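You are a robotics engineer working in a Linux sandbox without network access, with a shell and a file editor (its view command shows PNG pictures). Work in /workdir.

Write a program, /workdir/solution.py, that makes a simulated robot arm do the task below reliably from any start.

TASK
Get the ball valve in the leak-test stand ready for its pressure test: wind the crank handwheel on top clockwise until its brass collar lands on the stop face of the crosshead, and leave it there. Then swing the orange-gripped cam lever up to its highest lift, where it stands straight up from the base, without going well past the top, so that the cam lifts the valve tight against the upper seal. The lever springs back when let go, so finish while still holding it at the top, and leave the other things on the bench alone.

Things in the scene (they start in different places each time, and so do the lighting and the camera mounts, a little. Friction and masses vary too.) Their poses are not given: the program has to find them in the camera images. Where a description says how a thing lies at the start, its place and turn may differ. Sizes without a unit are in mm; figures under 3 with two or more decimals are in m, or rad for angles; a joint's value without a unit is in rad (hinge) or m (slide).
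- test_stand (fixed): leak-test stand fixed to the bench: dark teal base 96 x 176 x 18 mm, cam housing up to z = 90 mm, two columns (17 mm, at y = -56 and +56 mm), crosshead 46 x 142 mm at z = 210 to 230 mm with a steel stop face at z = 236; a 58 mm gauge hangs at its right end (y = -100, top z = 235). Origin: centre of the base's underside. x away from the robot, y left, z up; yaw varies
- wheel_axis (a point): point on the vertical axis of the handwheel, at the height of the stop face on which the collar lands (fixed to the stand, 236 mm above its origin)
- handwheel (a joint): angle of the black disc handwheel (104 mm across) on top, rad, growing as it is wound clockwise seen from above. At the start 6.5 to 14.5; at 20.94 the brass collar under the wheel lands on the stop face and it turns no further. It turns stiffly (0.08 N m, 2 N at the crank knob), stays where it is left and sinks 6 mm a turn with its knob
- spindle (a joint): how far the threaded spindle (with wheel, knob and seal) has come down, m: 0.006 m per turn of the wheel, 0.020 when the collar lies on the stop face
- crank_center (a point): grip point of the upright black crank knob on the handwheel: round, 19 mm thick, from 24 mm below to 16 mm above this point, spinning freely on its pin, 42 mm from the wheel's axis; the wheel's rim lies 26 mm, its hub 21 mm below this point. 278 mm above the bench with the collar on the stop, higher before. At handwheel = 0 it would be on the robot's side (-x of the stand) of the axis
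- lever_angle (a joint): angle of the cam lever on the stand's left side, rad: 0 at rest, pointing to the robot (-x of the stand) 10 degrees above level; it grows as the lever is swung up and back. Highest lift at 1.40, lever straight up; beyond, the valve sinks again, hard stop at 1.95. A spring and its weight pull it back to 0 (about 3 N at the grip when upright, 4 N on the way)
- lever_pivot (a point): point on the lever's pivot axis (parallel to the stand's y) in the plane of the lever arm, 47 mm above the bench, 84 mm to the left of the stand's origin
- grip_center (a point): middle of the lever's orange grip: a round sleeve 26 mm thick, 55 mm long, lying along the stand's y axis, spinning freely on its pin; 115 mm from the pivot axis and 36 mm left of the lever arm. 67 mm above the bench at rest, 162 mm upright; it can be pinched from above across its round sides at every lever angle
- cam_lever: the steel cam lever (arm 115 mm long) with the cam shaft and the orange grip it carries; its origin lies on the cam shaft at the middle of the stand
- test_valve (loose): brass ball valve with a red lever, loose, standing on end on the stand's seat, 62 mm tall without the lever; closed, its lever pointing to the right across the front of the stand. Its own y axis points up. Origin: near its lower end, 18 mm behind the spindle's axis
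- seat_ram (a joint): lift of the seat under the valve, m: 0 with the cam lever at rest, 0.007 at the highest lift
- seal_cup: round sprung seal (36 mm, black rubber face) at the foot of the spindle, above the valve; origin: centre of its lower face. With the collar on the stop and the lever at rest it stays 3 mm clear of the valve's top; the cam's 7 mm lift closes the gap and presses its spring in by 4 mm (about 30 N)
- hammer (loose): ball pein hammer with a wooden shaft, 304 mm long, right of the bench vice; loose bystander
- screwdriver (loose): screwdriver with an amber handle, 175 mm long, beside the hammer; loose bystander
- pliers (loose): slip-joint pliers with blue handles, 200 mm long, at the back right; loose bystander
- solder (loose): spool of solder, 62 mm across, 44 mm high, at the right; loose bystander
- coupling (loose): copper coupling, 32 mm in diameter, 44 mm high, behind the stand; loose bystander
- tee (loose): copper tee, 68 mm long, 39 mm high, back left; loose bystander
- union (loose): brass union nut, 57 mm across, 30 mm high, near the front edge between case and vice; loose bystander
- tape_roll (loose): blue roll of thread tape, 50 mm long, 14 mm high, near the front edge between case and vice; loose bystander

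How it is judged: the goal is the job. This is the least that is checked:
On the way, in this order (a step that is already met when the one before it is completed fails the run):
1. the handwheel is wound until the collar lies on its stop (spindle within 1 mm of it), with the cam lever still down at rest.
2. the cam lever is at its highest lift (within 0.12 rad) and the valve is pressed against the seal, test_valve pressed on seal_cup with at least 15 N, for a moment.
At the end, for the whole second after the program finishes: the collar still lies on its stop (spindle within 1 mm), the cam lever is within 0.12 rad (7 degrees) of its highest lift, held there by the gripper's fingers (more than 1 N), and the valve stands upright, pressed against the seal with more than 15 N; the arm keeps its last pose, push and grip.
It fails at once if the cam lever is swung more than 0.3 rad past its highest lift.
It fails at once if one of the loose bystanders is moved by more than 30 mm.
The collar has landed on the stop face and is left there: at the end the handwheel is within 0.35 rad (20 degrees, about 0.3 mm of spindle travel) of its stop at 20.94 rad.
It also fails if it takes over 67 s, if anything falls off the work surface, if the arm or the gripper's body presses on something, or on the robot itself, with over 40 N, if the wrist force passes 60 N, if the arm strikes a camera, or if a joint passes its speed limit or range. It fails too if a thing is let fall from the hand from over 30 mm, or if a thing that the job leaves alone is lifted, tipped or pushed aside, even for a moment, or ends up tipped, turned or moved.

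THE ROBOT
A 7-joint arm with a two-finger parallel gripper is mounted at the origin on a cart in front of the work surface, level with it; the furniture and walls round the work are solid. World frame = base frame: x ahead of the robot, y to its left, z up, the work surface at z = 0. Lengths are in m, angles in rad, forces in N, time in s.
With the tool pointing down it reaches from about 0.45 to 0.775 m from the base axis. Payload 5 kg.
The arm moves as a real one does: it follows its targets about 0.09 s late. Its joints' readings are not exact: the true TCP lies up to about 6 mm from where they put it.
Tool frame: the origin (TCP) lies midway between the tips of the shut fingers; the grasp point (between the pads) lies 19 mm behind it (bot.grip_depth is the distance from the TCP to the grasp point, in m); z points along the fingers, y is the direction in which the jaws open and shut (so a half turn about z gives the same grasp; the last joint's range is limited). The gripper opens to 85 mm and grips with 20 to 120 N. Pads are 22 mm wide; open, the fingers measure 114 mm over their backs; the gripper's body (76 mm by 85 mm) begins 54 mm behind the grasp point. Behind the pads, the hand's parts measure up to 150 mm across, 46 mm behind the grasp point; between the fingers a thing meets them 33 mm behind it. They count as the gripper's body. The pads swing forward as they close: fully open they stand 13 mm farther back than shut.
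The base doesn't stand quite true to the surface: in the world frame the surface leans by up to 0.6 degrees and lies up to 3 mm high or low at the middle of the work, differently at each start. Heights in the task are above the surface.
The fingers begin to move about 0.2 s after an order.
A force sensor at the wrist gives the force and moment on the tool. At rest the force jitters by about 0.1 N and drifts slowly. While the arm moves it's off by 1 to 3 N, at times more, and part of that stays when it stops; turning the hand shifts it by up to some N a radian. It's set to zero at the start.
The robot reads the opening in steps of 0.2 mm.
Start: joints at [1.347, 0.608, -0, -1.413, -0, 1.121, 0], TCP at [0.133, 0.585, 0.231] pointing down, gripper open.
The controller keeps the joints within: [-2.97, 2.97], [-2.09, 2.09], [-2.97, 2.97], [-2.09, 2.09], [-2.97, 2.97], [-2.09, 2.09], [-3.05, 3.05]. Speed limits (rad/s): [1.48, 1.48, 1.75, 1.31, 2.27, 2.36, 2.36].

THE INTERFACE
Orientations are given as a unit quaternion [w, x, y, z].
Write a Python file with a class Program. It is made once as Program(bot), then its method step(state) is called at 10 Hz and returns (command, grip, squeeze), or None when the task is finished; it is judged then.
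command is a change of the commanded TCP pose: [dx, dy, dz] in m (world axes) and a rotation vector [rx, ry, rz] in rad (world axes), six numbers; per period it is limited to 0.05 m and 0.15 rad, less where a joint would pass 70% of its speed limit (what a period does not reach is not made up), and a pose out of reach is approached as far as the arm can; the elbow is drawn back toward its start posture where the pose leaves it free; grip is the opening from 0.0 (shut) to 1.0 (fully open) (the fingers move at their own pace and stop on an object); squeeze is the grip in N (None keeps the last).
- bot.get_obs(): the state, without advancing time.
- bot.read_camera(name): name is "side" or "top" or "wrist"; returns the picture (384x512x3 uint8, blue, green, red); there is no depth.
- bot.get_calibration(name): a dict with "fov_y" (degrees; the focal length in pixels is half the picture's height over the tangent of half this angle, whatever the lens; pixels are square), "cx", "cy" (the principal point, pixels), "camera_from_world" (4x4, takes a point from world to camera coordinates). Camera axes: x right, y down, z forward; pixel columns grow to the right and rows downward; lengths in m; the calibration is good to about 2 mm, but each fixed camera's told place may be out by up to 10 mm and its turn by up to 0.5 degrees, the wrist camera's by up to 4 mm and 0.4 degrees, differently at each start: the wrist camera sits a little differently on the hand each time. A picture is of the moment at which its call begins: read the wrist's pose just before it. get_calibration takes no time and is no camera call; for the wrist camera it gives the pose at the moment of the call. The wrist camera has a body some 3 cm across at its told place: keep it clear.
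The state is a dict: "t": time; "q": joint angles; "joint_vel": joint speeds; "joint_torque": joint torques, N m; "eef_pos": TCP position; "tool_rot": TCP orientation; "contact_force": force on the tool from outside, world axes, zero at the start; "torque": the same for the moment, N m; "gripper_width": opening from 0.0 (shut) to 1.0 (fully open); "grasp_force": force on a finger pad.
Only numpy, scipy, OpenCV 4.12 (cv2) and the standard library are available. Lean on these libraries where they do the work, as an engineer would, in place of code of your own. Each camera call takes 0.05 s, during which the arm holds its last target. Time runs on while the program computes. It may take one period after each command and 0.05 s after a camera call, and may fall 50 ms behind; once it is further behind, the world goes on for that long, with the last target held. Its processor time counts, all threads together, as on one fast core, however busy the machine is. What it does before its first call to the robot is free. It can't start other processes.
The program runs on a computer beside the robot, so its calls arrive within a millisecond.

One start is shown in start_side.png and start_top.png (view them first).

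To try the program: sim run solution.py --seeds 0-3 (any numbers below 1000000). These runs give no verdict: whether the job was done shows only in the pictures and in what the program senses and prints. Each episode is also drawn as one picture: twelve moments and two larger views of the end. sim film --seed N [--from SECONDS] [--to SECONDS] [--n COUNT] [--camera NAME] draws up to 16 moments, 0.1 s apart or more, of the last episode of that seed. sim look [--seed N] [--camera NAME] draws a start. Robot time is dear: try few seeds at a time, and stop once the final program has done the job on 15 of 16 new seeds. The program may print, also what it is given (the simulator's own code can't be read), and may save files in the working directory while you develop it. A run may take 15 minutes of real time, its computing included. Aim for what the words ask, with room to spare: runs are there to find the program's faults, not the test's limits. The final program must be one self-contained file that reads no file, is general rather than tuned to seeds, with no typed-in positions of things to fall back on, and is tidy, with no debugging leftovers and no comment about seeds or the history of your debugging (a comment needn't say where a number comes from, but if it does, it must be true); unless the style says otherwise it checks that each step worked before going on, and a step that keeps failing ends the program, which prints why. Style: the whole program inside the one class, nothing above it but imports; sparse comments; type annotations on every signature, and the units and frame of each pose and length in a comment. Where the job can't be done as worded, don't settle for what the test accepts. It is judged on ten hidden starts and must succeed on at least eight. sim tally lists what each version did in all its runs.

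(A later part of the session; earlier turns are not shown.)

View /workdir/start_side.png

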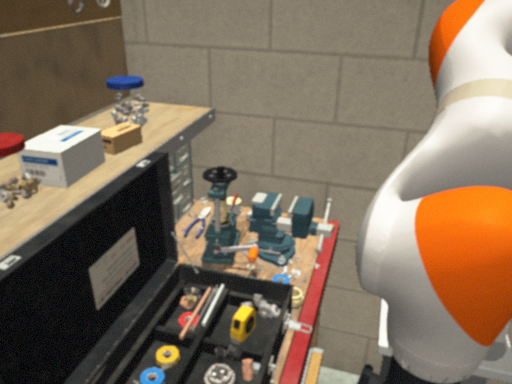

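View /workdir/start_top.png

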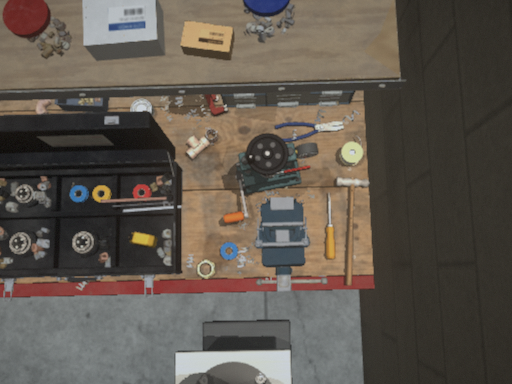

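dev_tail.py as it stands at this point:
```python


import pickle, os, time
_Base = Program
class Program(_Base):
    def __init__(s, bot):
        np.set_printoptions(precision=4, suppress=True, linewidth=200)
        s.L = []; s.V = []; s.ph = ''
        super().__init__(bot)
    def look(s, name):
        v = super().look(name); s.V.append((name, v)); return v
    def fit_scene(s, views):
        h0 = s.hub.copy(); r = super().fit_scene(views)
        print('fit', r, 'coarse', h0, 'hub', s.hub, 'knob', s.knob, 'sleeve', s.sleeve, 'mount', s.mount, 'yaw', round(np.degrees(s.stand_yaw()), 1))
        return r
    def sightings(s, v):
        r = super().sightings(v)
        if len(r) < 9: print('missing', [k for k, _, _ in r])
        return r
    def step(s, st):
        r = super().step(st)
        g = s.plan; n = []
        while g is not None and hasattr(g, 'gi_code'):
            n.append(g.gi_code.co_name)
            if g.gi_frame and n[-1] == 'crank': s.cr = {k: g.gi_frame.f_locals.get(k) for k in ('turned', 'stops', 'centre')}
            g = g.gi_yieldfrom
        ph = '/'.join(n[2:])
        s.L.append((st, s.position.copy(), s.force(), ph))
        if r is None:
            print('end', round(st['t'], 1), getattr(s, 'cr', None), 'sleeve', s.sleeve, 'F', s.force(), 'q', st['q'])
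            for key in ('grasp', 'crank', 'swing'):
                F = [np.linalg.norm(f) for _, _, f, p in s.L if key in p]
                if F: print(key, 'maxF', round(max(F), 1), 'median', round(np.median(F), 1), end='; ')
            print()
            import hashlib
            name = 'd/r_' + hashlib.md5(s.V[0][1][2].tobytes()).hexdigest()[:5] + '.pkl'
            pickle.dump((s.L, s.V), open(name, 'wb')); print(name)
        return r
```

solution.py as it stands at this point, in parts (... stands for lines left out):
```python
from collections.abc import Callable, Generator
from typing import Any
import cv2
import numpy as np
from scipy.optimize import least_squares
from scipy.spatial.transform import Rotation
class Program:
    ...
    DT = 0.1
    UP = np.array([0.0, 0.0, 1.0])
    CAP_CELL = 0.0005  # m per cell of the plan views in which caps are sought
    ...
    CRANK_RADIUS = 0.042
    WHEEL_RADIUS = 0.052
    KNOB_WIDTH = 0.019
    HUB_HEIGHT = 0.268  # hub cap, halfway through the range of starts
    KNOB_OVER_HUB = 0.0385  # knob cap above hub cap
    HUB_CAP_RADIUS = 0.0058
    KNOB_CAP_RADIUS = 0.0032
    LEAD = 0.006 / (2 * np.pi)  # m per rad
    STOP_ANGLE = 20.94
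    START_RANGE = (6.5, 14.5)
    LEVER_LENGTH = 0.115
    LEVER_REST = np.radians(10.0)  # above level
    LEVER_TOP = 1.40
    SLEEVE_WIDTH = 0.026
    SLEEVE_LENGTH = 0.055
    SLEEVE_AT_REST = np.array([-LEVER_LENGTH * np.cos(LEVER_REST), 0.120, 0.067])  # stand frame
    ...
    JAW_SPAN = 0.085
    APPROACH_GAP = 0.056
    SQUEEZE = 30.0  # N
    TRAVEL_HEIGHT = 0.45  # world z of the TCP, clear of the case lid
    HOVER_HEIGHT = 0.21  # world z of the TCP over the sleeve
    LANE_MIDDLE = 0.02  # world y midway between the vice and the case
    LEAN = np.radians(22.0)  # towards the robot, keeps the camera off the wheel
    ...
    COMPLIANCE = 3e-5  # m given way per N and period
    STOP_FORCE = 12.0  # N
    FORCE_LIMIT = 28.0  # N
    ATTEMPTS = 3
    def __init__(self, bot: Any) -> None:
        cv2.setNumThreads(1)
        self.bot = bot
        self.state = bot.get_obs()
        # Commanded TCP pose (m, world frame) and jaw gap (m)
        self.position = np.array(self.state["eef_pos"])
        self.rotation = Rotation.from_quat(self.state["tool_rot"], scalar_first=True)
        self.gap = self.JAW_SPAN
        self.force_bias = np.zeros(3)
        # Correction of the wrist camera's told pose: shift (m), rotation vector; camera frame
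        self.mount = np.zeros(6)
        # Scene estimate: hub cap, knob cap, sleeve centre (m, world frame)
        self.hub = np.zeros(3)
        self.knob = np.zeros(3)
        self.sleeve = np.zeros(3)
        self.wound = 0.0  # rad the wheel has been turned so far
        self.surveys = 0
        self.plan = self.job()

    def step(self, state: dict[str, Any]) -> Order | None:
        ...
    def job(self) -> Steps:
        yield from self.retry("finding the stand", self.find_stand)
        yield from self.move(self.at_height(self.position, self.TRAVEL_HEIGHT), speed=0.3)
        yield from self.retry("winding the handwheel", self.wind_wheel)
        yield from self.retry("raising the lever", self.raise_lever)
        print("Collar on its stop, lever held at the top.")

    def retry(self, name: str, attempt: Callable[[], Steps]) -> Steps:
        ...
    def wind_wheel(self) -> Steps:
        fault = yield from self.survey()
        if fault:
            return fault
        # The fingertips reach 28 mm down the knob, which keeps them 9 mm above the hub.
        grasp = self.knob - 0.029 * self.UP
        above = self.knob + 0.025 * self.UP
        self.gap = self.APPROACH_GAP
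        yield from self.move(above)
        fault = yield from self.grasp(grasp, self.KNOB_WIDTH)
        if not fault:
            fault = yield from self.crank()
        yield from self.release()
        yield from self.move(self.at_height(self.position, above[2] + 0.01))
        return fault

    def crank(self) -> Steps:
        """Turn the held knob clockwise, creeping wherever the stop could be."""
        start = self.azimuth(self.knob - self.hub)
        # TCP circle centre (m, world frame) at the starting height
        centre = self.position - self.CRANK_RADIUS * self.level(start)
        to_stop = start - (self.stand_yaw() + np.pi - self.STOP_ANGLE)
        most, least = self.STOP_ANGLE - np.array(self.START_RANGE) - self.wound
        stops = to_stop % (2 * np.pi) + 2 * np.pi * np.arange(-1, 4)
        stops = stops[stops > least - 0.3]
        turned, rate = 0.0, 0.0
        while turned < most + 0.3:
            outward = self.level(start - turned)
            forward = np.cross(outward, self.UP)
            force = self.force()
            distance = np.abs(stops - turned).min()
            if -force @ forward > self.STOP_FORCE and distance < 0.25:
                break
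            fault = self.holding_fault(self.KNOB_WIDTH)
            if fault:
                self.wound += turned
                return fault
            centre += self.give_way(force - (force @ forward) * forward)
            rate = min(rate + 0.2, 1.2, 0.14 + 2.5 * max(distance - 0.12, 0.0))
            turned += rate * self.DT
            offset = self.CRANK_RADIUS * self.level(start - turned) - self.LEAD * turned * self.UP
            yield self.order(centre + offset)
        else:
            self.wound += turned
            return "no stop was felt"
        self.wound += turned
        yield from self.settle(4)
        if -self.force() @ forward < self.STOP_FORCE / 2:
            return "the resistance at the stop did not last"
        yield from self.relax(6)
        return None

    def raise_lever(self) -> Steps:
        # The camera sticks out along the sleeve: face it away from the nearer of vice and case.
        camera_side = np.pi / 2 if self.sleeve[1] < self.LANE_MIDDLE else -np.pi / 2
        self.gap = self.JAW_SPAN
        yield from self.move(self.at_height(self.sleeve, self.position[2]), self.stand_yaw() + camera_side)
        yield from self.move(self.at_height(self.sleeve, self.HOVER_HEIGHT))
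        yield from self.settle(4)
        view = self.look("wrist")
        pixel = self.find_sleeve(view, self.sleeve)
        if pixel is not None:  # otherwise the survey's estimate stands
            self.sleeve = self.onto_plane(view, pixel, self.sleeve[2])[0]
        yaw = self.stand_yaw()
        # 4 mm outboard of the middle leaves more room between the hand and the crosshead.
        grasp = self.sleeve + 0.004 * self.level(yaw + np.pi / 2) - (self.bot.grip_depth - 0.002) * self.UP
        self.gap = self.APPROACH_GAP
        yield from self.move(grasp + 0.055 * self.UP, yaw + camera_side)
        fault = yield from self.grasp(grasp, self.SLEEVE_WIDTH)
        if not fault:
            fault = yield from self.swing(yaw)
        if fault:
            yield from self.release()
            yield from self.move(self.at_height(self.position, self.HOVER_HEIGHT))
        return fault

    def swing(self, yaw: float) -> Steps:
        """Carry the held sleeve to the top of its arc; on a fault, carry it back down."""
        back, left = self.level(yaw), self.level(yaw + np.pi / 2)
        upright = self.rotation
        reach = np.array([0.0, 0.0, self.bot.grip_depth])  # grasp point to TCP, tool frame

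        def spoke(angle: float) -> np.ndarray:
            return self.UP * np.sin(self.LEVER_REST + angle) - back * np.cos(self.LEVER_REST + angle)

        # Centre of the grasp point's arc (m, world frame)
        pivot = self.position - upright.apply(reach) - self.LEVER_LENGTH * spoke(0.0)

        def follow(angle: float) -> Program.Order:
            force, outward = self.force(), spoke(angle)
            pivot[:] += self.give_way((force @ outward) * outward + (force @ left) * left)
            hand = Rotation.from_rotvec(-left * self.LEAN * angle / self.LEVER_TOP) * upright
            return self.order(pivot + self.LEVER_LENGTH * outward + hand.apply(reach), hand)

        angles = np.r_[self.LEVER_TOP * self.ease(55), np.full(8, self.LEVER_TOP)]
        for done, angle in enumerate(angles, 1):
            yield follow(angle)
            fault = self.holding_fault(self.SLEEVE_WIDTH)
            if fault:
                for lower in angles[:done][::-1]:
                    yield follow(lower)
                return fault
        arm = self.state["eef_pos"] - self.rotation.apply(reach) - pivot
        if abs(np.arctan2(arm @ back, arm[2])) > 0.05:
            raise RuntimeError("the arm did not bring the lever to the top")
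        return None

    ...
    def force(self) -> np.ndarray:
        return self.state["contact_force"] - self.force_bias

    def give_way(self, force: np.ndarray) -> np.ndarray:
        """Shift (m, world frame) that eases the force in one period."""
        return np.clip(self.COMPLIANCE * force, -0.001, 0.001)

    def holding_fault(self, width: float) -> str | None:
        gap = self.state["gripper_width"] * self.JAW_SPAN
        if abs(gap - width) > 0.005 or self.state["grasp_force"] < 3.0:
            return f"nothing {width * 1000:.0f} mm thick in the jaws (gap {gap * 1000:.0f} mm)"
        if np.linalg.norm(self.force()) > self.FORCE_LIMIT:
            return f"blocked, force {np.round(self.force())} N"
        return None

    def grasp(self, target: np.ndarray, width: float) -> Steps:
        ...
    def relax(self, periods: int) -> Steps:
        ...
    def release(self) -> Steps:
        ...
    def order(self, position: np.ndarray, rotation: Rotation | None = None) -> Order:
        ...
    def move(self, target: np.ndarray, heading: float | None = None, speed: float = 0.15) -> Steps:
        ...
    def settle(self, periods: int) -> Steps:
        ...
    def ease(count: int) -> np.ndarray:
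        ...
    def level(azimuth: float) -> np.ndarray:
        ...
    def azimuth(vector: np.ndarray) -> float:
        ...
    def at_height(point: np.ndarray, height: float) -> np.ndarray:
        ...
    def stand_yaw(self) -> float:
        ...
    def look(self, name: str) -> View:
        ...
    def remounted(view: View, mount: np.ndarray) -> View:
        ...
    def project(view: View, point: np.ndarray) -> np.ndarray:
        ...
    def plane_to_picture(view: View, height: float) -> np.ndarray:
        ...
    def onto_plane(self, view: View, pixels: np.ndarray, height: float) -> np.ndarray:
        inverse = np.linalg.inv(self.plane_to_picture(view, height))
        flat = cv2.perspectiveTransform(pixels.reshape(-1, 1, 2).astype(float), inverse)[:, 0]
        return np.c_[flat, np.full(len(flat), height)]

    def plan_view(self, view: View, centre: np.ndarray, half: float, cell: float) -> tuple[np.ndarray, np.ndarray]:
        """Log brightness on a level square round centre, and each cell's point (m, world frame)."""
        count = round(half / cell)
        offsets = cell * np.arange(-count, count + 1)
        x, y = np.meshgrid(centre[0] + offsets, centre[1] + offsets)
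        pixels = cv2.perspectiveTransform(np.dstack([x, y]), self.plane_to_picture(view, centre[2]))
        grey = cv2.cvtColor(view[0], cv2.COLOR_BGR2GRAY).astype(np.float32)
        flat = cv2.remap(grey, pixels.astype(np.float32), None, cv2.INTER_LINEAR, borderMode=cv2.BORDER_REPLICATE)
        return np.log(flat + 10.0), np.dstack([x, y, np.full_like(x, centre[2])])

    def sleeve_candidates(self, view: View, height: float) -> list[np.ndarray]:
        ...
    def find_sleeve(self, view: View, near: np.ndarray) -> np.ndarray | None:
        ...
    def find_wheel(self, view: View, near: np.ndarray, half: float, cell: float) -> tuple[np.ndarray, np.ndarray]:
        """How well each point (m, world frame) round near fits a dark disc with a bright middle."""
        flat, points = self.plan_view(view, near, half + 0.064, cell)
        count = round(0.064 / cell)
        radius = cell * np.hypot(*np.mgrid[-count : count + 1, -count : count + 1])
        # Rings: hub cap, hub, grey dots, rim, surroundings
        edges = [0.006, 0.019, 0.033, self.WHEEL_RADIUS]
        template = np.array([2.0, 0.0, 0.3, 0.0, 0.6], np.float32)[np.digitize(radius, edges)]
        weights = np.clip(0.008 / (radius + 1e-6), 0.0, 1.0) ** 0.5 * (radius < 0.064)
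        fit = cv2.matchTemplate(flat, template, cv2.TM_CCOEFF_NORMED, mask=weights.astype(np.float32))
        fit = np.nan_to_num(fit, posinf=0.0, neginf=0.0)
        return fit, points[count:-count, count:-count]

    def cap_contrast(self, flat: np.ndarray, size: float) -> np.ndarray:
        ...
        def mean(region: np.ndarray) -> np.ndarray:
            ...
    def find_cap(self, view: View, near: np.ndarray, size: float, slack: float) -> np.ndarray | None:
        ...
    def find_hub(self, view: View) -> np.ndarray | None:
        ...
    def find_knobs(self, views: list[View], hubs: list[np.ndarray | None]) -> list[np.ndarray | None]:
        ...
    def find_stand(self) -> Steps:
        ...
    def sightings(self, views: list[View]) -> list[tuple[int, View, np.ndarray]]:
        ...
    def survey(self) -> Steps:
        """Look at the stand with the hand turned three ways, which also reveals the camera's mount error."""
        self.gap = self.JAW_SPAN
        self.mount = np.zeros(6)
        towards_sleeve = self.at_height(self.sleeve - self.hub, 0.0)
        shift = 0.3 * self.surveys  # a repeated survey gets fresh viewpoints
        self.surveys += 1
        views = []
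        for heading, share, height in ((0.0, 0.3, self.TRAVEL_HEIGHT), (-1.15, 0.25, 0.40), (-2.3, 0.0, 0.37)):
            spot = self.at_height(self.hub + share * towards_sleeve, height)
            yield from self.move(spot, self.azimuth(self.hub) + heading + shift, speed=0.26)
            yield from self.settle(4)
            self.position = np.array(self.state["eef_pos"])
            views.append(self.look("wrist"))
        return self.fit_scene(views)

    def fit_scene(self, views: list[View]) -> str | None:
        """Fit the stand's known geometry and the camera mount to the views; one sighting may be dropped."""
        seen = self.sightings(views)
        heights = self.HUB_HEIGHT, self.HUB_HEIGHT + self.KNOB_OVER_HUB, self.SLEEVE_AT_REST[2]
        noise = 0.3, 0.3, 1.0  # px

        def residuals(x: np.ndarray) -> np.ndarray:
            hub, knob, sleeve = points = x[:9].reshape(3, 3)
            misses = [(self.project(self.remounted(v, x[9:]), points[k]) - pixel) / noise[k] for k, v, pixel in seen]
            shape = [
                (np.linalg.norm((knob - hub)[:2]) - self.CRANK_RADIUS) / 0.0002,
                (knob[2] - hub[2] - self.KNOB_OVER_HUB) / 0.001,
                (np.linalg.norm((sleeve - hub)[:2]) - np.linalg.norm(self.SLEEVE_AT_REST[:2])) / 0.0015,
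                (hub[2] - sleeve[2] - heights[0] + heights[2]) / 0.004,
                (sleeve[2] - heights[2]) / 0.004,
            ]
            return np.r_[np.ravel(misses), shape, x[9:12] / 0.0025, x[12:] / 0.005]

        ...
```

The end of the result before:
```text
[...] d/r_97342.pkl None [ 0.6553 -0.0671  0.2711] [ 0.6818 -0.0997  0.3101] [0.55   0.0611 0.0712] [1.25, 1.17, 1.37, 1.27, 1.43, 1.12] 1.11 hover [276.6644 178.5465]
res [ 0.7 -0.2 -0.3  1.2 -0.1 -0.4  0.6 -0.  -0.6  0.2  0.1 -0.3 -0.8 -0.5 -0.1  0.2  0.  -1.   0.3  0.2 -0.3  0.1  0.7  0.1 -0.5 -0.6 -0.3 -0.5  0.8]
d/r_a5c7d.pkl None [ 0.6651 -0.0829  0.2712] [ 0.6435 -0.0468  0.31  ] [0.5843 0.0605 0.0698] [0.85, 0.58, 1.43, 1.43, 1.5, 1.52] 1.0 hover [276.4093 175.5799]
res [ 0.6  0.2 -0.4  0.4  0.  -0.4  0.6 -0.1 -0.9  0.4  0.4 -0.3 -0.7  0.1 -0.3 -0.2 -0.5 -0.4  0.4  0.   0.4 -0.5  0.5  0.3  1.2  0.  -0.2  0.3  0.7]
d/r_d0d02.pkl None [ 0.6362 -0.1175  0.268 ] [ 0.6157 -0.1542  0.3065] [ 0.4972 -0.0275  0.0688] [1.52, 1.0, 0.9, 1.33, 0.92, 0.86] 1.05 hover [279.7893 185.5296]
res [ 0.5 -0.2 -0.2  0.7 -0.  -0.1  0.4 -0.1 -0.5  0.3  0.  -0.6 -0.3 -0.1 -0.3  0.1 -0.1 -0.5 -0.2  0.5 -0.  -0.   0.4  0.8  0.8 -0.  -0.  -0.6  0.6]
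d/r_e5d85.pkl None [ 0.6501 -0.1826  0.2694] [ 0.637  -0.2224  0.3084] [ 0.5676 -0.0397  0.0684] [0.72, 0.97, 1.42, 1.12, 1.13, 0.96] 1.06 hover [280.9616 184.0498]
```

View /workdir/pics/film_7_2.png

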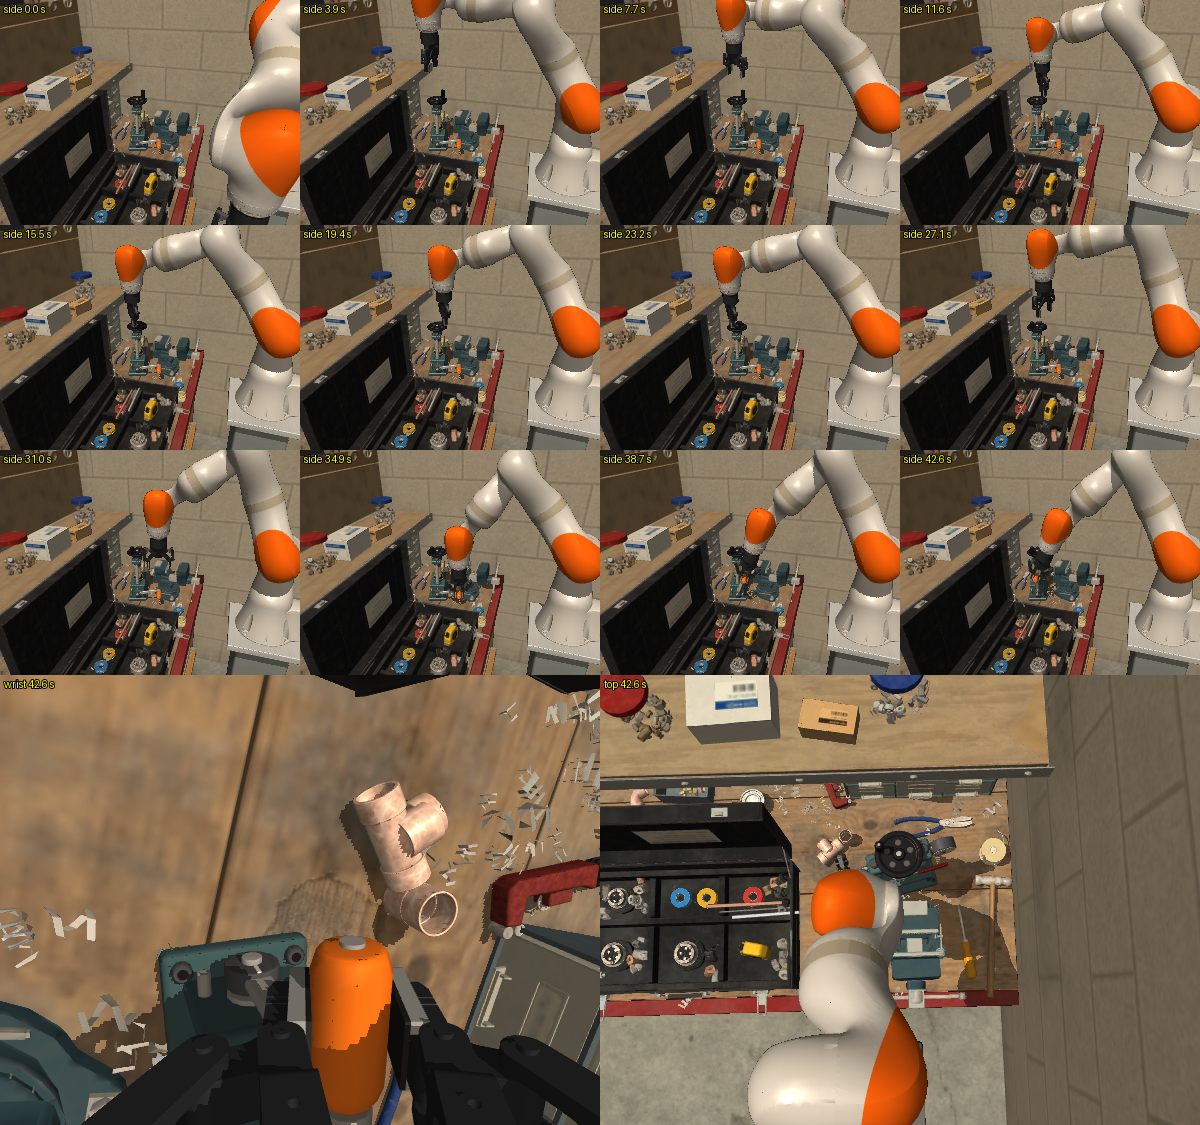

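```bash
cd /workdir; python3 - <<'E'
s=open('solution.py').read()
def rep(a,b):
    global s
    assert s.count(a)==1,(a,s.count(a)); s=s.replace(a,b)
rep('''        print("Collar on its stop, lever held at the top.")\n''','')
rep('''        if -self.force() @ forward < self.STOP_FORCE / 2:
            return "the resistance at the stop did not last"
''','''        resistance = -self.force() @ forward
        if resistance < self.STOP_FORCE / 2:
            return "the resistance at the stop did not last"
        print(f"Collar landed after {self.wound:.2f} rad, {distance:.2f} rad from where expected, {resistance:.0f} N.")
''')
rep('''        if abs(np.arctan2(arm @ back, arm[2])) > 0.05:
            raise RuntimeError("the arm did not bring the lever to the top")
''','''        past_top = np.arctan2(arm @ back, arm[2])
        if abs(past_top) > 0.05:
            raise RuntimeError(f"the lever is {past_top:+.2f} rad from the top")
        print(f"Lever held {past_top:+.3f} rad from the top, pulling back with {-self.force() @ back:.1f} N.")
''')
rep("        # The fingertips reach 28 mm down the knob, which keeps them 9 mm above the hub.\n","        # TCP (m, world frame) 29 mm below the knob's cap: the fingertips stay 9 mm above the hub.\n")
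rep("        # 4 mm outboard of the middle leaves more room between the hand and the crosshead.\n","        # TCP (m, world frame) 4 mm outboard of the sleeve's middle, for more room beside the crosshead.\n")
rep("        grasp = self.sleeve + 0.004 * self.level(yaw + np.pi / 2) - (self.bot.grip_depth - 0.002) * self.UP\n","        grasp = self.sleeve + 0.004 * self.level(yaw + np.pi / 2) - (self.bot.grip_depth - 0.002) * self.UP\n")
rep("  # grasp point to TCP, tool frame","  # grasp point to TCP (m, tool frame)")
rep('''        for heading, share, height in (''','''        # Heading from the hub's bearing (rad), share of the way to the sleeve, TCP height (m, world z)
        for heading, share, height in (''')
rep('''            self.position = np.array(self.state["eef_pos"])
            views''','''            self.position = np.array(self.state["eef_pos"])  # in case a speed limit cut a command short
            views''')
rep('''    def holding_fault(self, width: float) -> str | None:
''','''    def holding_fault(self, width: float) -> str | None:
        """What is wrong, if anything, with the hold on a thing of this width (m)."""
''')
rep('''        """Log brightness on a level square round centre, and each cell's point (m, world frame)."""''','''        """Log brightness and world point (m) of each cell (m) of a level square, centre +- half (m)."""''')
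rep('''        """How well each point (m, world frame) round near fits a dark disc with a bright middle."""''','''        """How well the wheel's top fits at each point (m, world frame) within half (m) of near."""''')
rep("        # Rings: hub cap, hub, grey dots, rim, surroundings\n","        # Outer radii (m) and brightness of hub cap, hub, grey dots and rim, then the surroundings\n")
rep('''        inverse = np.linalg.inv(''','''        """Where the pixels' rays meet the level plane at this height (m, world frame)."""
        inverse = np.linalg.inv(''')
rep('''        def residuals(x: np.ndarray) -> np.ndarray:
''','''        def residuals(x: np.ndarray) -> np.ndarray:
            """Misfits over their tolerances; x is hub, knob, sleeve (m, world frame), then the mount."""
''')
rep('''        stops = to_stop %''','''        # The knob's bearing fixes the stop only to within whole turns.
        stops = to_stop %''')
open('solution.py','w').write(s)
s=open('dev_tail.py').read()
rep("            import hashlib\n","            s.look('side')\n            import hashlib\n")
open('dev_tail.py','w').write(s)
E
cat solution.py; cat solution.py dev_tail.py > dev.py; sim run dev.py --seeds 0,3,16
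```

```text
from collections.abc import Callable, Generator
from typing import Any

import cv2
import numpy as np
from scipy.optimize import least_squares
from scipy.spatial.transform import Rotation


class Program:
    """Winds the handwheel onto its stop, then swings the cam lever up and holds it.

    Units are m, rad, N and s. Points are in the world frame unless marked otherwise.
    A hand's heading is the world azimuth of tool x, the side that carries the camera.
    """

    Order = tuple[np.ndarray, float, float]
    Steps = Generator[Order, None, Any]
    # BGR picture, 3x3 intrinsics (px), 4x4 camera_from_world (m)
    View = tuple[np.ndarray, np.ndarray, np.ndarray]

    DT = 0.1
    UP = np.array([0.0, 0.0, 1.0])
    CAP_CELL = 0.0005  # m per cell of the plan views in which caps are sought

    # Stand: lengths in m, heights above the bench
    CRANK_RADIUS = 0.042
    WHEEL_RADIUS = 0.052
    KNOB_WIDTH = 0.019
    HUB_HEIGHT = 0.268  # hub cap, halfway through the range of starts
    KNOB_OVER_HUB = 0.0385  # knob cap above hub cap
    HUB_CAP_RADIUS = 0.0058
    KNOB_CAP_RADIUS = 0.0032
    LEAD = 0.006 / (2 * np.pi)  # m per rad
    STOP_ANGLE = 20.94
    START_RANGE = (6.5, 14.5)
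    LEVER_LENGTH = 0.115
    LEVER_REST = np.radians(10.0)  # above level
    LEVER_TOP = 1.40
    SLEEVE_WIDTH = 0.026
    SLEEVE_LENGTH = 0.055
    SLEEVE_AT_REST = np.array([-LEVER_LENGTH * np.cos(LEVER_REST), 0.120, 0.067])  # stand frame

    # Hand: lengths in m
    JAW_SPAN = 0.085
    APPROACH_GAP = 0.056
    SQUEEZE = 30.0  # N
    TRAVEL_HEIGHT = 0.45  # world z of the TCP, clear of the case lid
    HOVER_HEIGHT = 0.21  # world z of the TCP over the sleeve
    LANE_MIDDLE = 0.02  # world y midway between the vice and the case
    LEAN = np.radians(22.0)  # towards the robot, keeps the camera off the wheel

    # Contact
    COMPLIANCE = 3e-5  # m given way per N and period
    STOP_FORCE = 12.0  # N
    FORCE_LIMIT = 28.0  # N
    ATTEMPTS = 3

    def __init__(self, bot: Any) -> None:
        cv2.setNumThreads(1)
        self.bot = bot
        self.state = bot.get_obs()
        # Commanded TCP pose (m, world frame) and jaw gap (m)
        self.position = np.array(self.state["eef_pos"])
        self.rotation = Rotation.from_quat(self.state["tool_rot"], scalar_first=True)
        self.gap = self.JAW_SPAN
        self.force_bias = np.zeros(3)
        # Correction of the wrist camera's told pose: shift (m), rotation vector; camera frame
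        self.mount = np.zeros(6)
        # Scene estimate: hub cap, knob cap, sleeve centre (m, world frame)
        self.hub = np.zeros(3)
        self.knob = np.zeros(3)
        self.sleeve = np.zeros(3)
        self.wound = 0.0  # rad the wheel has been turned so far
        self.surveys = 0
        self.plan = self.job()

    def step(self, state: dict[str, Any]) -> Order | None:
        self.state = state
        try:
            return next(self.plan, None)
        except RuntimeError as error:
            print(f"Stopped at {state['t']:.1f} s: {error}")
            return None

    # ------------------------------------------------------------------ the job

    def job(self) -> Steps:
        yield from self.retry("finding the stand", self.find_stand)
        yield from self.move(self.at_height(self.position, self.TRAVEL_HEIGHT), speed=0.3)
        yield from self.retry("winding the handwheel", self.wind_wheel)
        yield from self.retry("raising the lever", self.raise_lever)

    def retry(self, name: str, attempt: Callable[[], Steps]) -> Steps:
        """Each attempt returns None on success, or else what went wrong."""
        for _ in range(self.ATTEMPTS):
            fault = yield from attempt()
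            if fault is None:
                return
            print(f"{name}: {fault}")
        raise RuntimeError(f"{name} failed {self.ATTEMPTS} times")

    def wind_wheel(self) -> Steps:
        fault = yield from self.survey()
        if fault:
            return fault
        # TCP (m, world frame) 29 mm below the knob's cap: the fingertips stay 9 mm above the hub.
        grasp = self.knob - 0.029 * self.UP
        above = self.knob + 0.025 * self.UP
        self.gap = self.APPROACH_GAP
        yield from self.move(above)
        fault = yield from self.grasp(grasp, self.KNOB_WIDTH)
        if not fault:
            fault = yield from self.crank()
        yield from self.release()
        yield from self.move(self.at_height(self.position, above[2] + 0.01))
        return fault

    def crank(self) -> Steps:
        """Turn the held knob clockwise, creeping wherever the stop could be."""
        start = self.azimuth(self.knob - self.hub)
        # TCP circle centre (m, world frame) at the starting height
        centre = self.position - self.CRANK_RADIUS * self.level(start)
        to_stop = start - (self.stand_yaw() + np.pi - self.STOP_ANGLE)
        most, least = self.STOP_ANGLE - np.array(self.START_RANGE) - self.wound
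        # The knob's bearing fixes the stop only to within whole turns.
        stops = to_stop % (2 * np.pi) + 2 * np.pi * np.arange(-1, 4)
        stops = stops[stops > least - 0.3]
        turned, rate = 0.0, 0.0
        while turned < most + 0.3:
            outward = self.level(start - turned)
            forward = np.cross(outward, self.UP)
            force = self.force()
            distance = np.abs(stops - turned).min()
            if -force @ forward > self.STOP_FORCE and distance < 0.25:
                break
            fault = self.holding_fault(self.KNOB_WIDTH)
            if fault:
                self.wound += turned
                return fault
            centre += self.give_way(force - (force @ forward) * forward)
            rate = min(rate + 0.2, 1.2, 0.14 + 2.5 * max(distance - 0.12, 0.0))
            turned += rate * self.DT
            offset = self.CRANK_RADIUS * self.level(start - turned) - self.LEAD * turned * self.UP
            yield self.order(centre + offset)
        else:
            self.wound += turned
            return "no stop was felt"
        self.wound += turned
        yield from self.settle(4)
        resistance = -self.force() @ forward
        if resistance < self.STOP_FORCE / 2:
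            return "the resistance at the stop did not last"
        print(f"Collar landed after {self.wound:.2f} rad, {distance:.2f} rad from where expected, {resistance:.0f} N.")
        yield from self.relax(6)
        return None

    def raise_lever(self) -> Steps:
        # The camera sticks out along the sleeve: face it away from the nearer of vice and case.
        camera_side = np.pi / 2 if self.sleeve[1] < self.LANE_MIDDLE else -np.pi / 2
        self.gap = self.JAW_SPAN
        yield from self.move(self.at_height(self.sleeve, self.position[2]), self.stand_yaw() + camera_side)
        yield from self.move(self.at_height(self.sleeve, self.HOVER_HEIGHT))
        yield from self.settle(4)
        view = self.look("wrist")
        pixel = self.find_sleeve(view, self.sleeve)
        if pixel is not None:  # otherwise the survey's estimate stands
            self.sleeve = self.onto_plane(view, pixel, self.sleeve[2])[0]
        yaw = self.stand_yaw()
        # TCP (m, world frame) 4 mm outboard of the sleeve's middle, for more room beside the crosshead.
        grasp = self.sleeve + 0.004 * self.level(yaw + np.pi / 2) - (self.bot.grip_depth - 0.002) * self.UP
        self.gap = self.APPROACH_GAP
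        yield from self.move(grasp + 0.055 * self.UP, yaw + camera_side)
        fault = yield from self.grasp(grasp, self.SLEEVE_WIDTH)
        if not fault:
            fault = yield from self.swing(yaw)
        if fault:
            yield from self.release()
            yield from self.move(self.at_height(self.position, self.HOVER_HEIGHT))
        return fault

    def swing(self, yaw: float) -> Steps:
        """Carry the held sleeve to the top of its arc; on a fault, carry it back down."""
        back, left = self.level(yaw), self.level(yaw + np.pi / 2)
        upright = self.rotation
        reach = np.array([0.0, 0.0, self.bot.grip_depth])  # grasp point to TCP (m, tool frame)

        def spoke(angle: float) -> np.ndarray:
            return self.UP * np.sin(self.LEVER_REST + angle) - back * np.cos(self.LEVER_REST + angle)

        # Centre of the grasp point's arc (m, world frame)
        pivot = self.position - upright.apply(reach) - self.LEVER_LENGTH * spoke(0.0)

        def follow(angle: float) -> Program.Order:
            force, outward = self.force(), spoke(angle)
            pivot[:] += self.give_way((force @ outward) * outward + (force @ left) * left)
            hand = Rotation.from_rotvec(-left * self.LEAN * angle / self.LEVER_TOP) * upright
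            return self.order(pivot + self.LEVER_LENGTH * outward + hand.apply(reach), hand)

        angles = np.r_[self.LEVER_TOP * self.ease(55), np.full(8, self.LEVER_TOP)]
        for done, angle in enumerate(angles, 1):
            yield follow(angle)
            fault = self.holding_fault(self.SLEEVE_WIDTH)
            if fault:
                for lower in angles[:done][::-1]:
                    yield follow(lower)
                return fault
        arm = self.state["eef_pos"] - self.rotation.apply(reach) - pivot
        past_top = np.arctan2(arm @ back, arm[2])
        if abs(past_top) > 0.05:
            raise RuntimeError(f"the lever is {past_top:+.2f} rad from the top")
        print(f"Lever held {past_top:+.3f} rad from the top, pulling back with {-self.force() @ back:.1f} N.")
        return None

    # ------------------------------------------------------------------ contact

    def force(self) -> np.ndarray:
        return self.state["contact_force"] - self.force_bias

    def give_way(self, force: np.ndarray) -> np.ndarray:
        """Shift (m, world frame) that eases the force in one period."""
        return np.clip(self.COMPLIANCE * force, -0.001, 0.001)

    def holding_fault(self, width: float) -> str | None:
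        """What is wrong, if anything, with the hold on a thing of this width (m)."""
        gap = self.state["gripper_width"] * self.JAW_SPAN
        if abs(gap - width) > 0.005 or self.state["grasp_force"] < 3.0:
            return f"nothing {width * 1000:.0f} mm thick in the jaws (gap {gap * 1000:.0f} mm)"
        if np.linalg.norm(self.force()) > self.FORCE_LIMIT:
            return f"blocked, force {np.round(self.force())} N"
        return None

    def grasp(self, target: np.ndarray, width: float) -> Steps:
        """Lower the TCP to target (m, world frame) and pinch a thing of this width (m)."""
        yield from self.settle(3)
        self.force_bias = np.array(self.state["contact_force"])
        start = self.position
        for share in self.ease(14):
            if np.linalg.norm(self.force()) > 8.0:
                yield from self.move(start)
                return "the fingers met something on the way down"
            yield self.order(start + share * (target - start))
        yield from self.settle(3)
        self.force_bias = np.array(self.state["contact_force"])
        self.gap = 0.0
        yield from self.relax(14)
        return self.holding_fault(width)

    def relax(self, periods: int) -> Steps:
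        for _ in range(periods):
            yield self.order(self.position + self.give_way(self.force()))

    def release(self) -> Steps:
        self.gap = self.APPROACH_GAP
        for _ in range(20):
            yield self.order(self.position)
            if self.state["gripper_width"] * self.JAW_SPAN > self.APPROACH_GAP - 0.008:
                return
        raise RuntimeError("the gripper does not open")

    # ------------------------------------------------------------------ motion

    def order(self, position: np.ndarray, rotation: Rotation | None = None) -> Order:
        """Command a TCP pose (m, world frame)."""
        rotation = self.rotation if rotation is None else rotation
        change = np.r_[position - self.position, (rotation * self.rotation.inv()).as_rotvec()]
        self.position, self.rotation = position, rotation
        return change, self.gap / self.JAW_SPAN, self.SQUEEZE

    def move(self, target: np.ndarray, heading: float | None = None, speed: float = 0.15) -> Steps:
        """Take the TCP, pointing down, round the base to target (m, world frame) at a mean speed (m/s).

        The heading never passes through +-pi, which keeps the last joint within its range.
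        """
        present = self.azimuth(self.rotation.apply([1.0, 0.0, 0.0]))
        start, end = (
            np.array([np.hypot(point[0], point[1]), self.azimuth(point), point[2], turn])
            for point, turn in ((self.position, present), (target, present if heading is None else heading))
        )
        change = end - start
        length = np.linalg.norm(change[:3] * [1.0, max(start[0], end[0]), 1.0])
        duration = max(length / speed, abs(change[3]) / 0.85, 0.6)
        for share in self.ease(int(np.ceil(duration / self.DT))):
            radius, bearing, height, turn = start + share * change
            position = radius * self.level(bearing) + height * self.UP
            yield self.order(position, Rotation.from_euler("xz", [np.pi, turn]))
            if np.linalg.norm(self.force()) > self.FORCE_LIMIT:
                raise RuntimeError("the hand ran into something")

    def settle(self, periods: int) -> Steps:
        for _ in range(periods):
            yield self.order(self.position)

    # ------------------------------------------------------------------ geometry

    @staticmethod
    def ease(count: int) -> np.ndarray:
        return 0.5 - 0.5 * np.cos(np.pi * np.arange(1, count + 1) / count)

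    @staticmethod
    def level(azimuth: float) -> np.ndarray:
        return np.array([np.cos(azimuth), np.sin(azimuth), 0.0])

    @staticmethod
    def azimuth(vector: np.ndarray) -> float:
        return float(np.arctan2(vector[1], vector[0]))

    @staticmethod
    def at_height(point: np.ndarray, height: float) -> np.ndarray:
        return np.array([point[0], point[1], height])

    def stand_yaw(self) -> float:
        yaw = self.azimuth(self.sleeve - self.hub) - self.azimuth(self.SLEEVE_AT_REST)
        return (yaw + np.pi) % (2 * np.pi) - np.pi

    # ------------------------------------------------------------------ vision

    def look(self, name: str) -> View:
        calibration = self.bot.get_calibration(name)
        picture = self.bot.read_camera(name)
        focal = picture.shape[0] / 2 / np.tan(np.radians(calibration["fov_y"]) / 2)
        intrinsics = np.array([[focal, 0, calibration["cx"]], [0, focal, calibration["cy"]], [0, 0, 1]])
        view = (picture, intrinsics, np.array(calibration["camera_from_world"]))
        return self.remounted(view, self.mount) if name == "wrist" else view

    @staticmethod
    def remounted(view: View, mount: np.ndarray) -> View:
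        correction = np.eye(4)
        correction[:3, :3] = cv2.Rodrigues(mount[3:])[0]
        correction[:3, 3] = mount[:3]
        return view[0], view[1], correction @ view[2]

    @staticmethod
    def project(view: View, point: np.ndarray) -> np.ndarray:
        pixel = view[1] @ view[2][:3] @ np.r_[point, 1.0]
        return pixel[:2] / pixel[2]

    @staticmethod
    def plane_to_picture(view: View, height: float) -> np.ndarray:
        """Homography from world x, y (m) on the level plane at this height (m) to pixels."""
        return view[1] @ view[2][:3] @ np.array([[1, 0, 0], [0, 1, 0], [0, 0, height], [0, 0, 1]])

    def onto_plane(self, view: View, pixels: np.ndarray, height: float) -> np.ndarray:
        """Where the pixels' rays meet the level plane at this height (m, world frame)."""
        inverse = np.linalg.inv(self.plane_to_picture(view, height))
        flat = cv2.perspectiveTransform(pixels.reshape(-1, 1, 2).astype(float), inverse)[:, 0]
        return np.c_[flat, np.full(len(flat), height)]

    def plan_view(self, view: View, centre: np.ndarray, half: float, cell: float) -> tuple[np.ndarray, np.ndarray]:
        """Log brightness and world point (m) of each cell (m) of a level square, centre +- half (m)."""
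        count = round(half / cell)
        offsets = cell * np.arange(-count, count + 1)
        x, y = np.meshgrid(centre[0] + offsets, centre[1] + offsets)
        pixels = cv2.perspectiveTransform(np.dstack([x, y]), self.plane_to_picture(view, centre[2]))
        grey = cv2.cvtColor(view[0], cv2.COLOR_BGR2GRAY).astype(np.float32)
        flat = cv2.remap(grey, pixels.astype(np.float32), None, cv2.INTER_LINEAR, borderMode=cv2.BORDER_REPLICATE)
        return np.log(flat + 10.0), np.dstack([x, y, np.full_like(x, centre[2])])

    def sleeve_candidates(self, view: View, height: float) -> list[np.ndarray]:
        """Centre (m, world frame) of each orange patch that at this height (m) has the grip's size."""
        hsv = cv2.cvtColor(cv2.GaussianBlur(view[0], (0, 0), 0.7), cv2.COLOR_BGR2HSV)
        mask = cv2.inRange(hsv, (4, 150, 50), (30, 255, 255))  # glare turns orange yellow
        mask = cv2.morphologyEx(mask, cv2.MORPH_OPEN, np.ones((3, 3), np.uint8))
        found = []
        for contour in cv2.findContours(mask, cv2.RETR_EXTERNAL, cv2.CHAIN_APPROX_SIMPLE)[0]:
            if cv2.contourArea(contour) < 50:
                continue
            outline = self.onto_plane(view, contour, height)[:, :2].astype(np.float32)
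            middle, sides, _ = cv2.minAreaRect(outline)
            if abs(max(sides) - self.SLEEVE_LENGTH) < 0.012 and abs(min(sides) - self.SLEEVE_WIDTH) < 0.009:
                found.append(np.r_[middle, height])
        return found

    def find_sleeve(self, view: View, near: np.ndarray) -> np.ndarray | None:
        """Pixel of the grip expected at near (m, world frame)."""
        for point in self.sleeve_candidates(view, near[2]):
            if np.linalg.norm(point - near) < 0.04:
                return self.project(view, point)
        return None

    def find_wheel(self, view: View, near: np.ndarray, half: float, cell: float) -> tuple[np.ndarray, np.ndarray]:
        """How well the wheel's top fits at each point (m, world frame) within half (m) of near."""
        flat, points = self.plan_view(view, near, half + 0.064, cell)
        count = round(0.064 / cell)
        radius = cell * np.hypot(*np.mgrid[-count : count + 1, -count : count + 1])
        # Outer radii (m) and brightness of hub cap, hub, grey dots and rim, then the surroundings
        edges = [0.006, 0.019, 0.033, self.WHEEL_RADIUS]
        template = np.array([2.0, 0.0, 0.3, 0.0, 0.6], np.float32)[np.digitize(radius, edges)]
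        weights = np.clip(0.008 / (radius + 1e-6), 0.0, 1.0) ** 0.5 * (radius < 0.064)
        fit = cv2.matchTemplate(flat, template, cv2.TM_CCOEFF_NORMED, mask=weights.astype(np.float32))
        fit = np.nan_to_num(fit, posinf=0.0, neginf=0.0)
        return fit, points[count:-count, count:-count]

    def cap_contrast(self, flat: np.ndarray, size: float) -> np.ndarray:
        """By how much a disc of radius size (m) outshines its surround on every side, per cell."""
        count = round((size + 0.004) / self.CAP_CELL)
        y, x = self.CAP_CELL * np.mgrid[-count : count + 1, -count : count + 1]
        radius, sector = np.hypot(x, y), np.floor(np.arctan2(y, x) / (np.pi / 4)) % 8

        def mean(region: np.ndarray) -> np.ndarray:
            return cv2.filter2D(flat, -1, (region / region.sum()).astype(np.float32))

        surround = (radius > size + 0.001) & (radius < size + 0.003)
        return mean(radius < size) - np.max([mean(surround & (sector == k)) for k in range(8)], axis=0)

    def find_cap(self, view: View, near: np.ndarray, size: float, slack: float) -> np.ndarray | None:
        """Pixel of the bright cap of radius size (m) within slack (m) of near (m, world frame)."""
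        flat, points = self.plan_view(view, near, slack + size + 0.005, self.CAP_CELL)
        contrast = self.cap_contrast(flat, size) * (np.linalg.norm(points - near, axis=2) < slack)
        if contrast.max() < 0.25:
            return None
        distance = np.linalg.norm(points - points.reshape(-1, 3)[contrast.argmax()], axis=2)
        close = distance < size + 0.002
        brightness = (flat[close] - flat[distance < size].mean()) / contrast.max()
        weight = np.clip(brightness + 0.6, 0.0, 0.4)
        return self.project(view, weight @ points[close] / weight.sum())

    def find_hub(self, view: View) -> np.ndarray | None:
        fit, points = self.find_wheel(view, self.hub, 0.04, 0.001)
        return self.find_cap(view, points.reshape(-1, 3)[fit.argmax()], self.HUB_CAP_RADIUS, 0.008)

    def find_knobs(self, views: list[View], hubs: list[np.ndarray | None]) -> list[np.ndarray | None]:
        """Pixel of the knob cap in each view, at the place on the crank circle that the views agree on."""
        axes, votes = {}, 0.0
        for index, (view, hub) in enumerate(zip(views, hubs)):
            if hub is not None:
                axes[index] = self.onto_plane(view, hub, self.hub[2])[0] + self.KNOB_OVER_HUB * self.UP
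                flat, points = self.plan_view(view, axes[index], self.CRANK_RADIUS + 0.014, self.CAP_CELL)
                contrast = np.clip(self.cap_contrast(flat, self.KNOB_CAP_RADIUS), 0.0, 0.8)
                spokes = points - axes[index]
                on_circle = np.abs(np.linalg.norm(spokes, axis=2) - self.CRANK_RADIUS) < 0.005
                votes = votes + cv2.GaussianBlur(contrast, (0, 0), 3.0) * on_circle
                spoke = spokes.reshape(-1, 3)[votes.argmax()]
        return [
            self.find_cap(view, axes[index] + spoke, self.KNOB_CAP_RADIUS, 0.004) if index in axes else None
            for index, view in enumerate(views)
        ]

    def find_stand(self) -> Steps:
        """Rough hub and sleeve from the top camera: a wheel at the right distance from an orange grip."""
        yield from self.settle(1)
        view = self.look("top")
        best = 0.42
        for sleeve in self.sleeve_candidates(view, self.SLEEVE_AT_REST[2]):
            fit, points = self.find_wheel(view, self.at_height(sleeve, self.HUB_HEIGHT - 0.005), 0.19, 0.002)
            spokes, nominal = sleeve[:2] - points[..., :2], self.SLEEVE_AT_REST[:2]
            fit[np.abs(np.linalg.norm(spokes, axis=2) - np.linalg.norm(nominal)) > 0.015] = 0.0
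            fit[spokes @ nominal < 0.5 * nominal @ nominal] = 0.0  # the lever would face away from the robot
            if fit.max() > best:
                best = fit.max()
                self.hub = self.at_height(points.reshape(-1, 3)[fit.argmax()], self.HUB_HEIGHT)
                self.sleeve = sleeve
        if not self.hub.any():
            return "no orange grip with a handwheel beside it in the top picture"
        return None

    def sightings(self, views: list[View]) -> list[tuple[int, View, np.ndarray]]:
        """What each wrist view shows: (0 hub cap, 1 knob cap, 2 sleeve), the view, the pixel."""
        hubs = [self.find_hub(view) for view in views]
        table = [hubs, self.find_knobs(views, hubs), [self.find_sleeve(view, self.sleeve) for view in views]]
        return [
            (thing, view, pixel)
            for thing, pixels in enumerate(table)
            for view, pixel in zip(views, pixels)
            if pixel is not None
        ]

    def survey(self) -> Steps:
        """Look at the stand with the hand turned three ways, which also reveals the camera's mount error."""
        self.gap = self.JAW_SPAN
        self.mount = np.zeros(6)
        towards_sleeve = self.at_height(self.sleeve - self.hub, 0.0)
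        shift = 0.3 * self.surveys  # a repeated survey gets fresh viewpoints
        self.surveys += 1
        views = []
        # Heading from the hub's bearing (rad), share of the way to the sleeve, TCP height (m, world z)
        for heading, share, height in ((0.0, 0.3, self.TRAVEL_HEIGHT), (-1.15, 0.25, 0.40), (-2.3, 0.0, 0.37)):
            spot = self.at_height(self.hub + share * towards_sleeve, height)
            yield from self.move(spot, self.azimuth(self.hub) + heading + shift, speed=0.26)
            yield from self.settle(4)
            self.position = np.array(self.state["eef_pos"])  # in case a speed limit cut a command short
            views.append(self.look("wrist"))
        return self.fit_scene(views)

    def fit_scene(self, views: list[View]) -> str | None:
        """Fit the stand's known geometry and the camera mount to the views; one sighting may be dropped."""
        seen = self.sightings(views)
        heights = self.HUB_HEIGHT, self.HUB_HEIGHT + self.KNOB_OVER_HUB, self.SLEEVE_AT_REST[2]
        noise = 0.3, 0.3, 1.0  # px

        def residuals(x: np.ndarray) -> np.ndarray:
            """Misfits over their tolerances; x is hub, knob, sleeve (m, world frame), then the mount."""
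            hub, knob, sleeve = points = x[:9].reshape(3, 3)
            misses = [(self.project(self.remounted(v, x[9:]), points[k]) - pixel) / noise[k] for k, v, pixel in seen]
            shape = [
                (np.linalg.norm((knob - hub)[:2]) - self.CRANK_RADIUS) / 0.0002,
                (knob[2] - hub[2] - self.KNOB_OVER_HUB) / 0.001,
                (np.linalg.norm((sleeve - hub)[:2]) - np.linalg.norm(self.SLEEVE_AT_REST[:2])) / 0.0015,
                (hub[2] - sleeve[2] - heights[0] + heights[2]) / 0.004,
                (sleeve[2] - heights[2]) / 0.004,
            ]
            return np.r_[np.ravel(misses), shape, x[9:12] / 0.0025, x[12:] / 0.005]

        for _ in range(2):
            guess = []
            for thing, (name, needed) in enumerate((("hub cap", 2), ("crank knob", 2), ("orange grip", 1))):
                places = [self.onto_plane(view, pixel, heights[k])[0] for k, view, pixel in seen if k == thing]
                if len(places) < needed:
                    return f"the {name} is seen in too few wrist pictures"
                guess.extend(np.median(places, axis=0))
            fit = least_squares(residuals, np.r_[guess, np.zeros(6)], x_scale=0.001, loss="soft_l1", f_scale=2.0)
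            if np.abs(fit.fun).max() < 4.5:
                self.hub, self.knob, self.sleeve = fit.x[:9].reshape(3, 3)
                self.mount = fit.x[9:]
                return None
            del seen[np.abs(fit.fun[: 2 * len(seen)]).argmax() // 2]
        return "the wrist pictures disagree"
seed 0: ran (37.14 s, 0.24 s of it while the program computed)
  peaks (forces smoothed over 0.04 s; joint_speed as a share of its limit): {'wrist_N': 19.61, 'joint_speed': 0.6}
  printed:
    fit None coarse [ 0.6736 -0.1122  0.268 ] hub [ 0.6659 -0.1134  0.2683] knob [ 0.6755 -0.0727  0.3075] sleeve [0.6074 0.043  0.0702] mount [ 0.0022  0.0018 -0.0007 -0.0039 -0.004   0.0027] yaw -22.8
    Collar landed after 7.04 rad, 0.07 rad from where expected, 19 N.
    Lever held +0.002 rad from the top, pulling back with 2.2 N.
    end 35.8 {'turned': np.float64(7.0385910332731605), 'stops': array([ 6.9694, 13.2525, 19.5357]), 'centre': array([ 0.6656, -0.1135,  0.2791])} sleeve [0.6078 0.0424 0.0702] F [-2.0187  0.9418  0.1779] q [ 0.1516  0.7771 -0.1301 -1.4172 -0.1406  0.6129  2.1465]
    grasp maxF 6.1 median 0.6; crank maxF 19.6 median 2.8; swing maxF 4.2 median 2.9; 
    d/r_81efb.pkl
seed 3: ran (44.78 s, 0.18 s of it while the program computed)
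  peaks (forces smoothed over 0.04 s; joint_speed as a share of its limit): {'wrist_N': 16.38, 'joint_speed': 0.6}
  printed:
    fit None coarse [ 0.6322 -0.0139  0.268 ] hub [ 0.6278 -0.0088  0.2719] knob [0.5935 0.0155 0.3108] sleeve [0.4728 0.0438 0.0681] mount [ 0.0011 -0.0002 -0.0005 -0.0016 -0.0038  0.0016] yaw 27.9
    Collar landed after 13.59 rad, 0.04 rad from where expected, 16 N.
    Lever held +0.002 rad from the top, pulling back with 2.8 N.
    end 43.4 {'turned': np.float64(13.592362126101666), 'stops': array([ 7.2689, 13.5521, 19.8353]), 'centre': array([ 0.6277, -0.0093,  0.2829])} sleeve [0.4735 0.0422 0.0681] F [-2.6061 -1.1129 -0.4783] q [-0.0338  0.5331  0.1751 -1.8766  0.1475  0.3867  1.0507]
    grasp maxF 5.3 median 0.5; crank maxF 16.7 median 3.1; swing maxF 6.7 median 4.0; 
    d/r_4f2fd.pkl
seed 16: ran (38.05 s, 0.55 s of it while the program computed)
  peaks (forces smoothed over 0.04 s; joint_speed as a share of its limit): {'wrist_N': 18.41, 'joint_speed': 0.6}
  printed:
    fit None coarse [ 0.6145 -0.0563  0.268 ] hub [ 0.619  -0.0502  0.2701] knob [ 0.5769 -0.0501  0.3087] sleeve [0.4701 0.0234 0.07  ] mount [-0.0001  0.0021 -0.0006 -0.003   0.0007  0.0042] yaw 20.3
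    Collar landed after 8.07 rad, 0.06 rad from where expected, 18 N.
    Lever held +0.002 rad from the top, pulling back with 2.9 N.
    end 36.7 {'turned': np.float64(8.074513705659673), 'stops': array([ 8.0157, 14.2989, 20.5821]), 'centre': array([ 0.619 , -0.0505,  0.2803])} sleeve [0.4706 0.0219 0.07  ] F [-2.7302 -1.0967  0.0874] q [-0.0545  0.5265  0.1447 -1.8819  0.11    0.3731  1.1715]
    grasp maxF 6.5 median 0.6; crank maxF 18.9 median 2.9; swing maxF 5.2 median 3.3; 
    d/r_bb5d6.pkl
seed 0 drawn, picture: /workdir/pics/film_10_0.png
seed 3 drawn, picture: /workdir/pics/film_10_3.png
seed 16 drawn, picture: /workdir/pics/film_10_16.png
3 run
```

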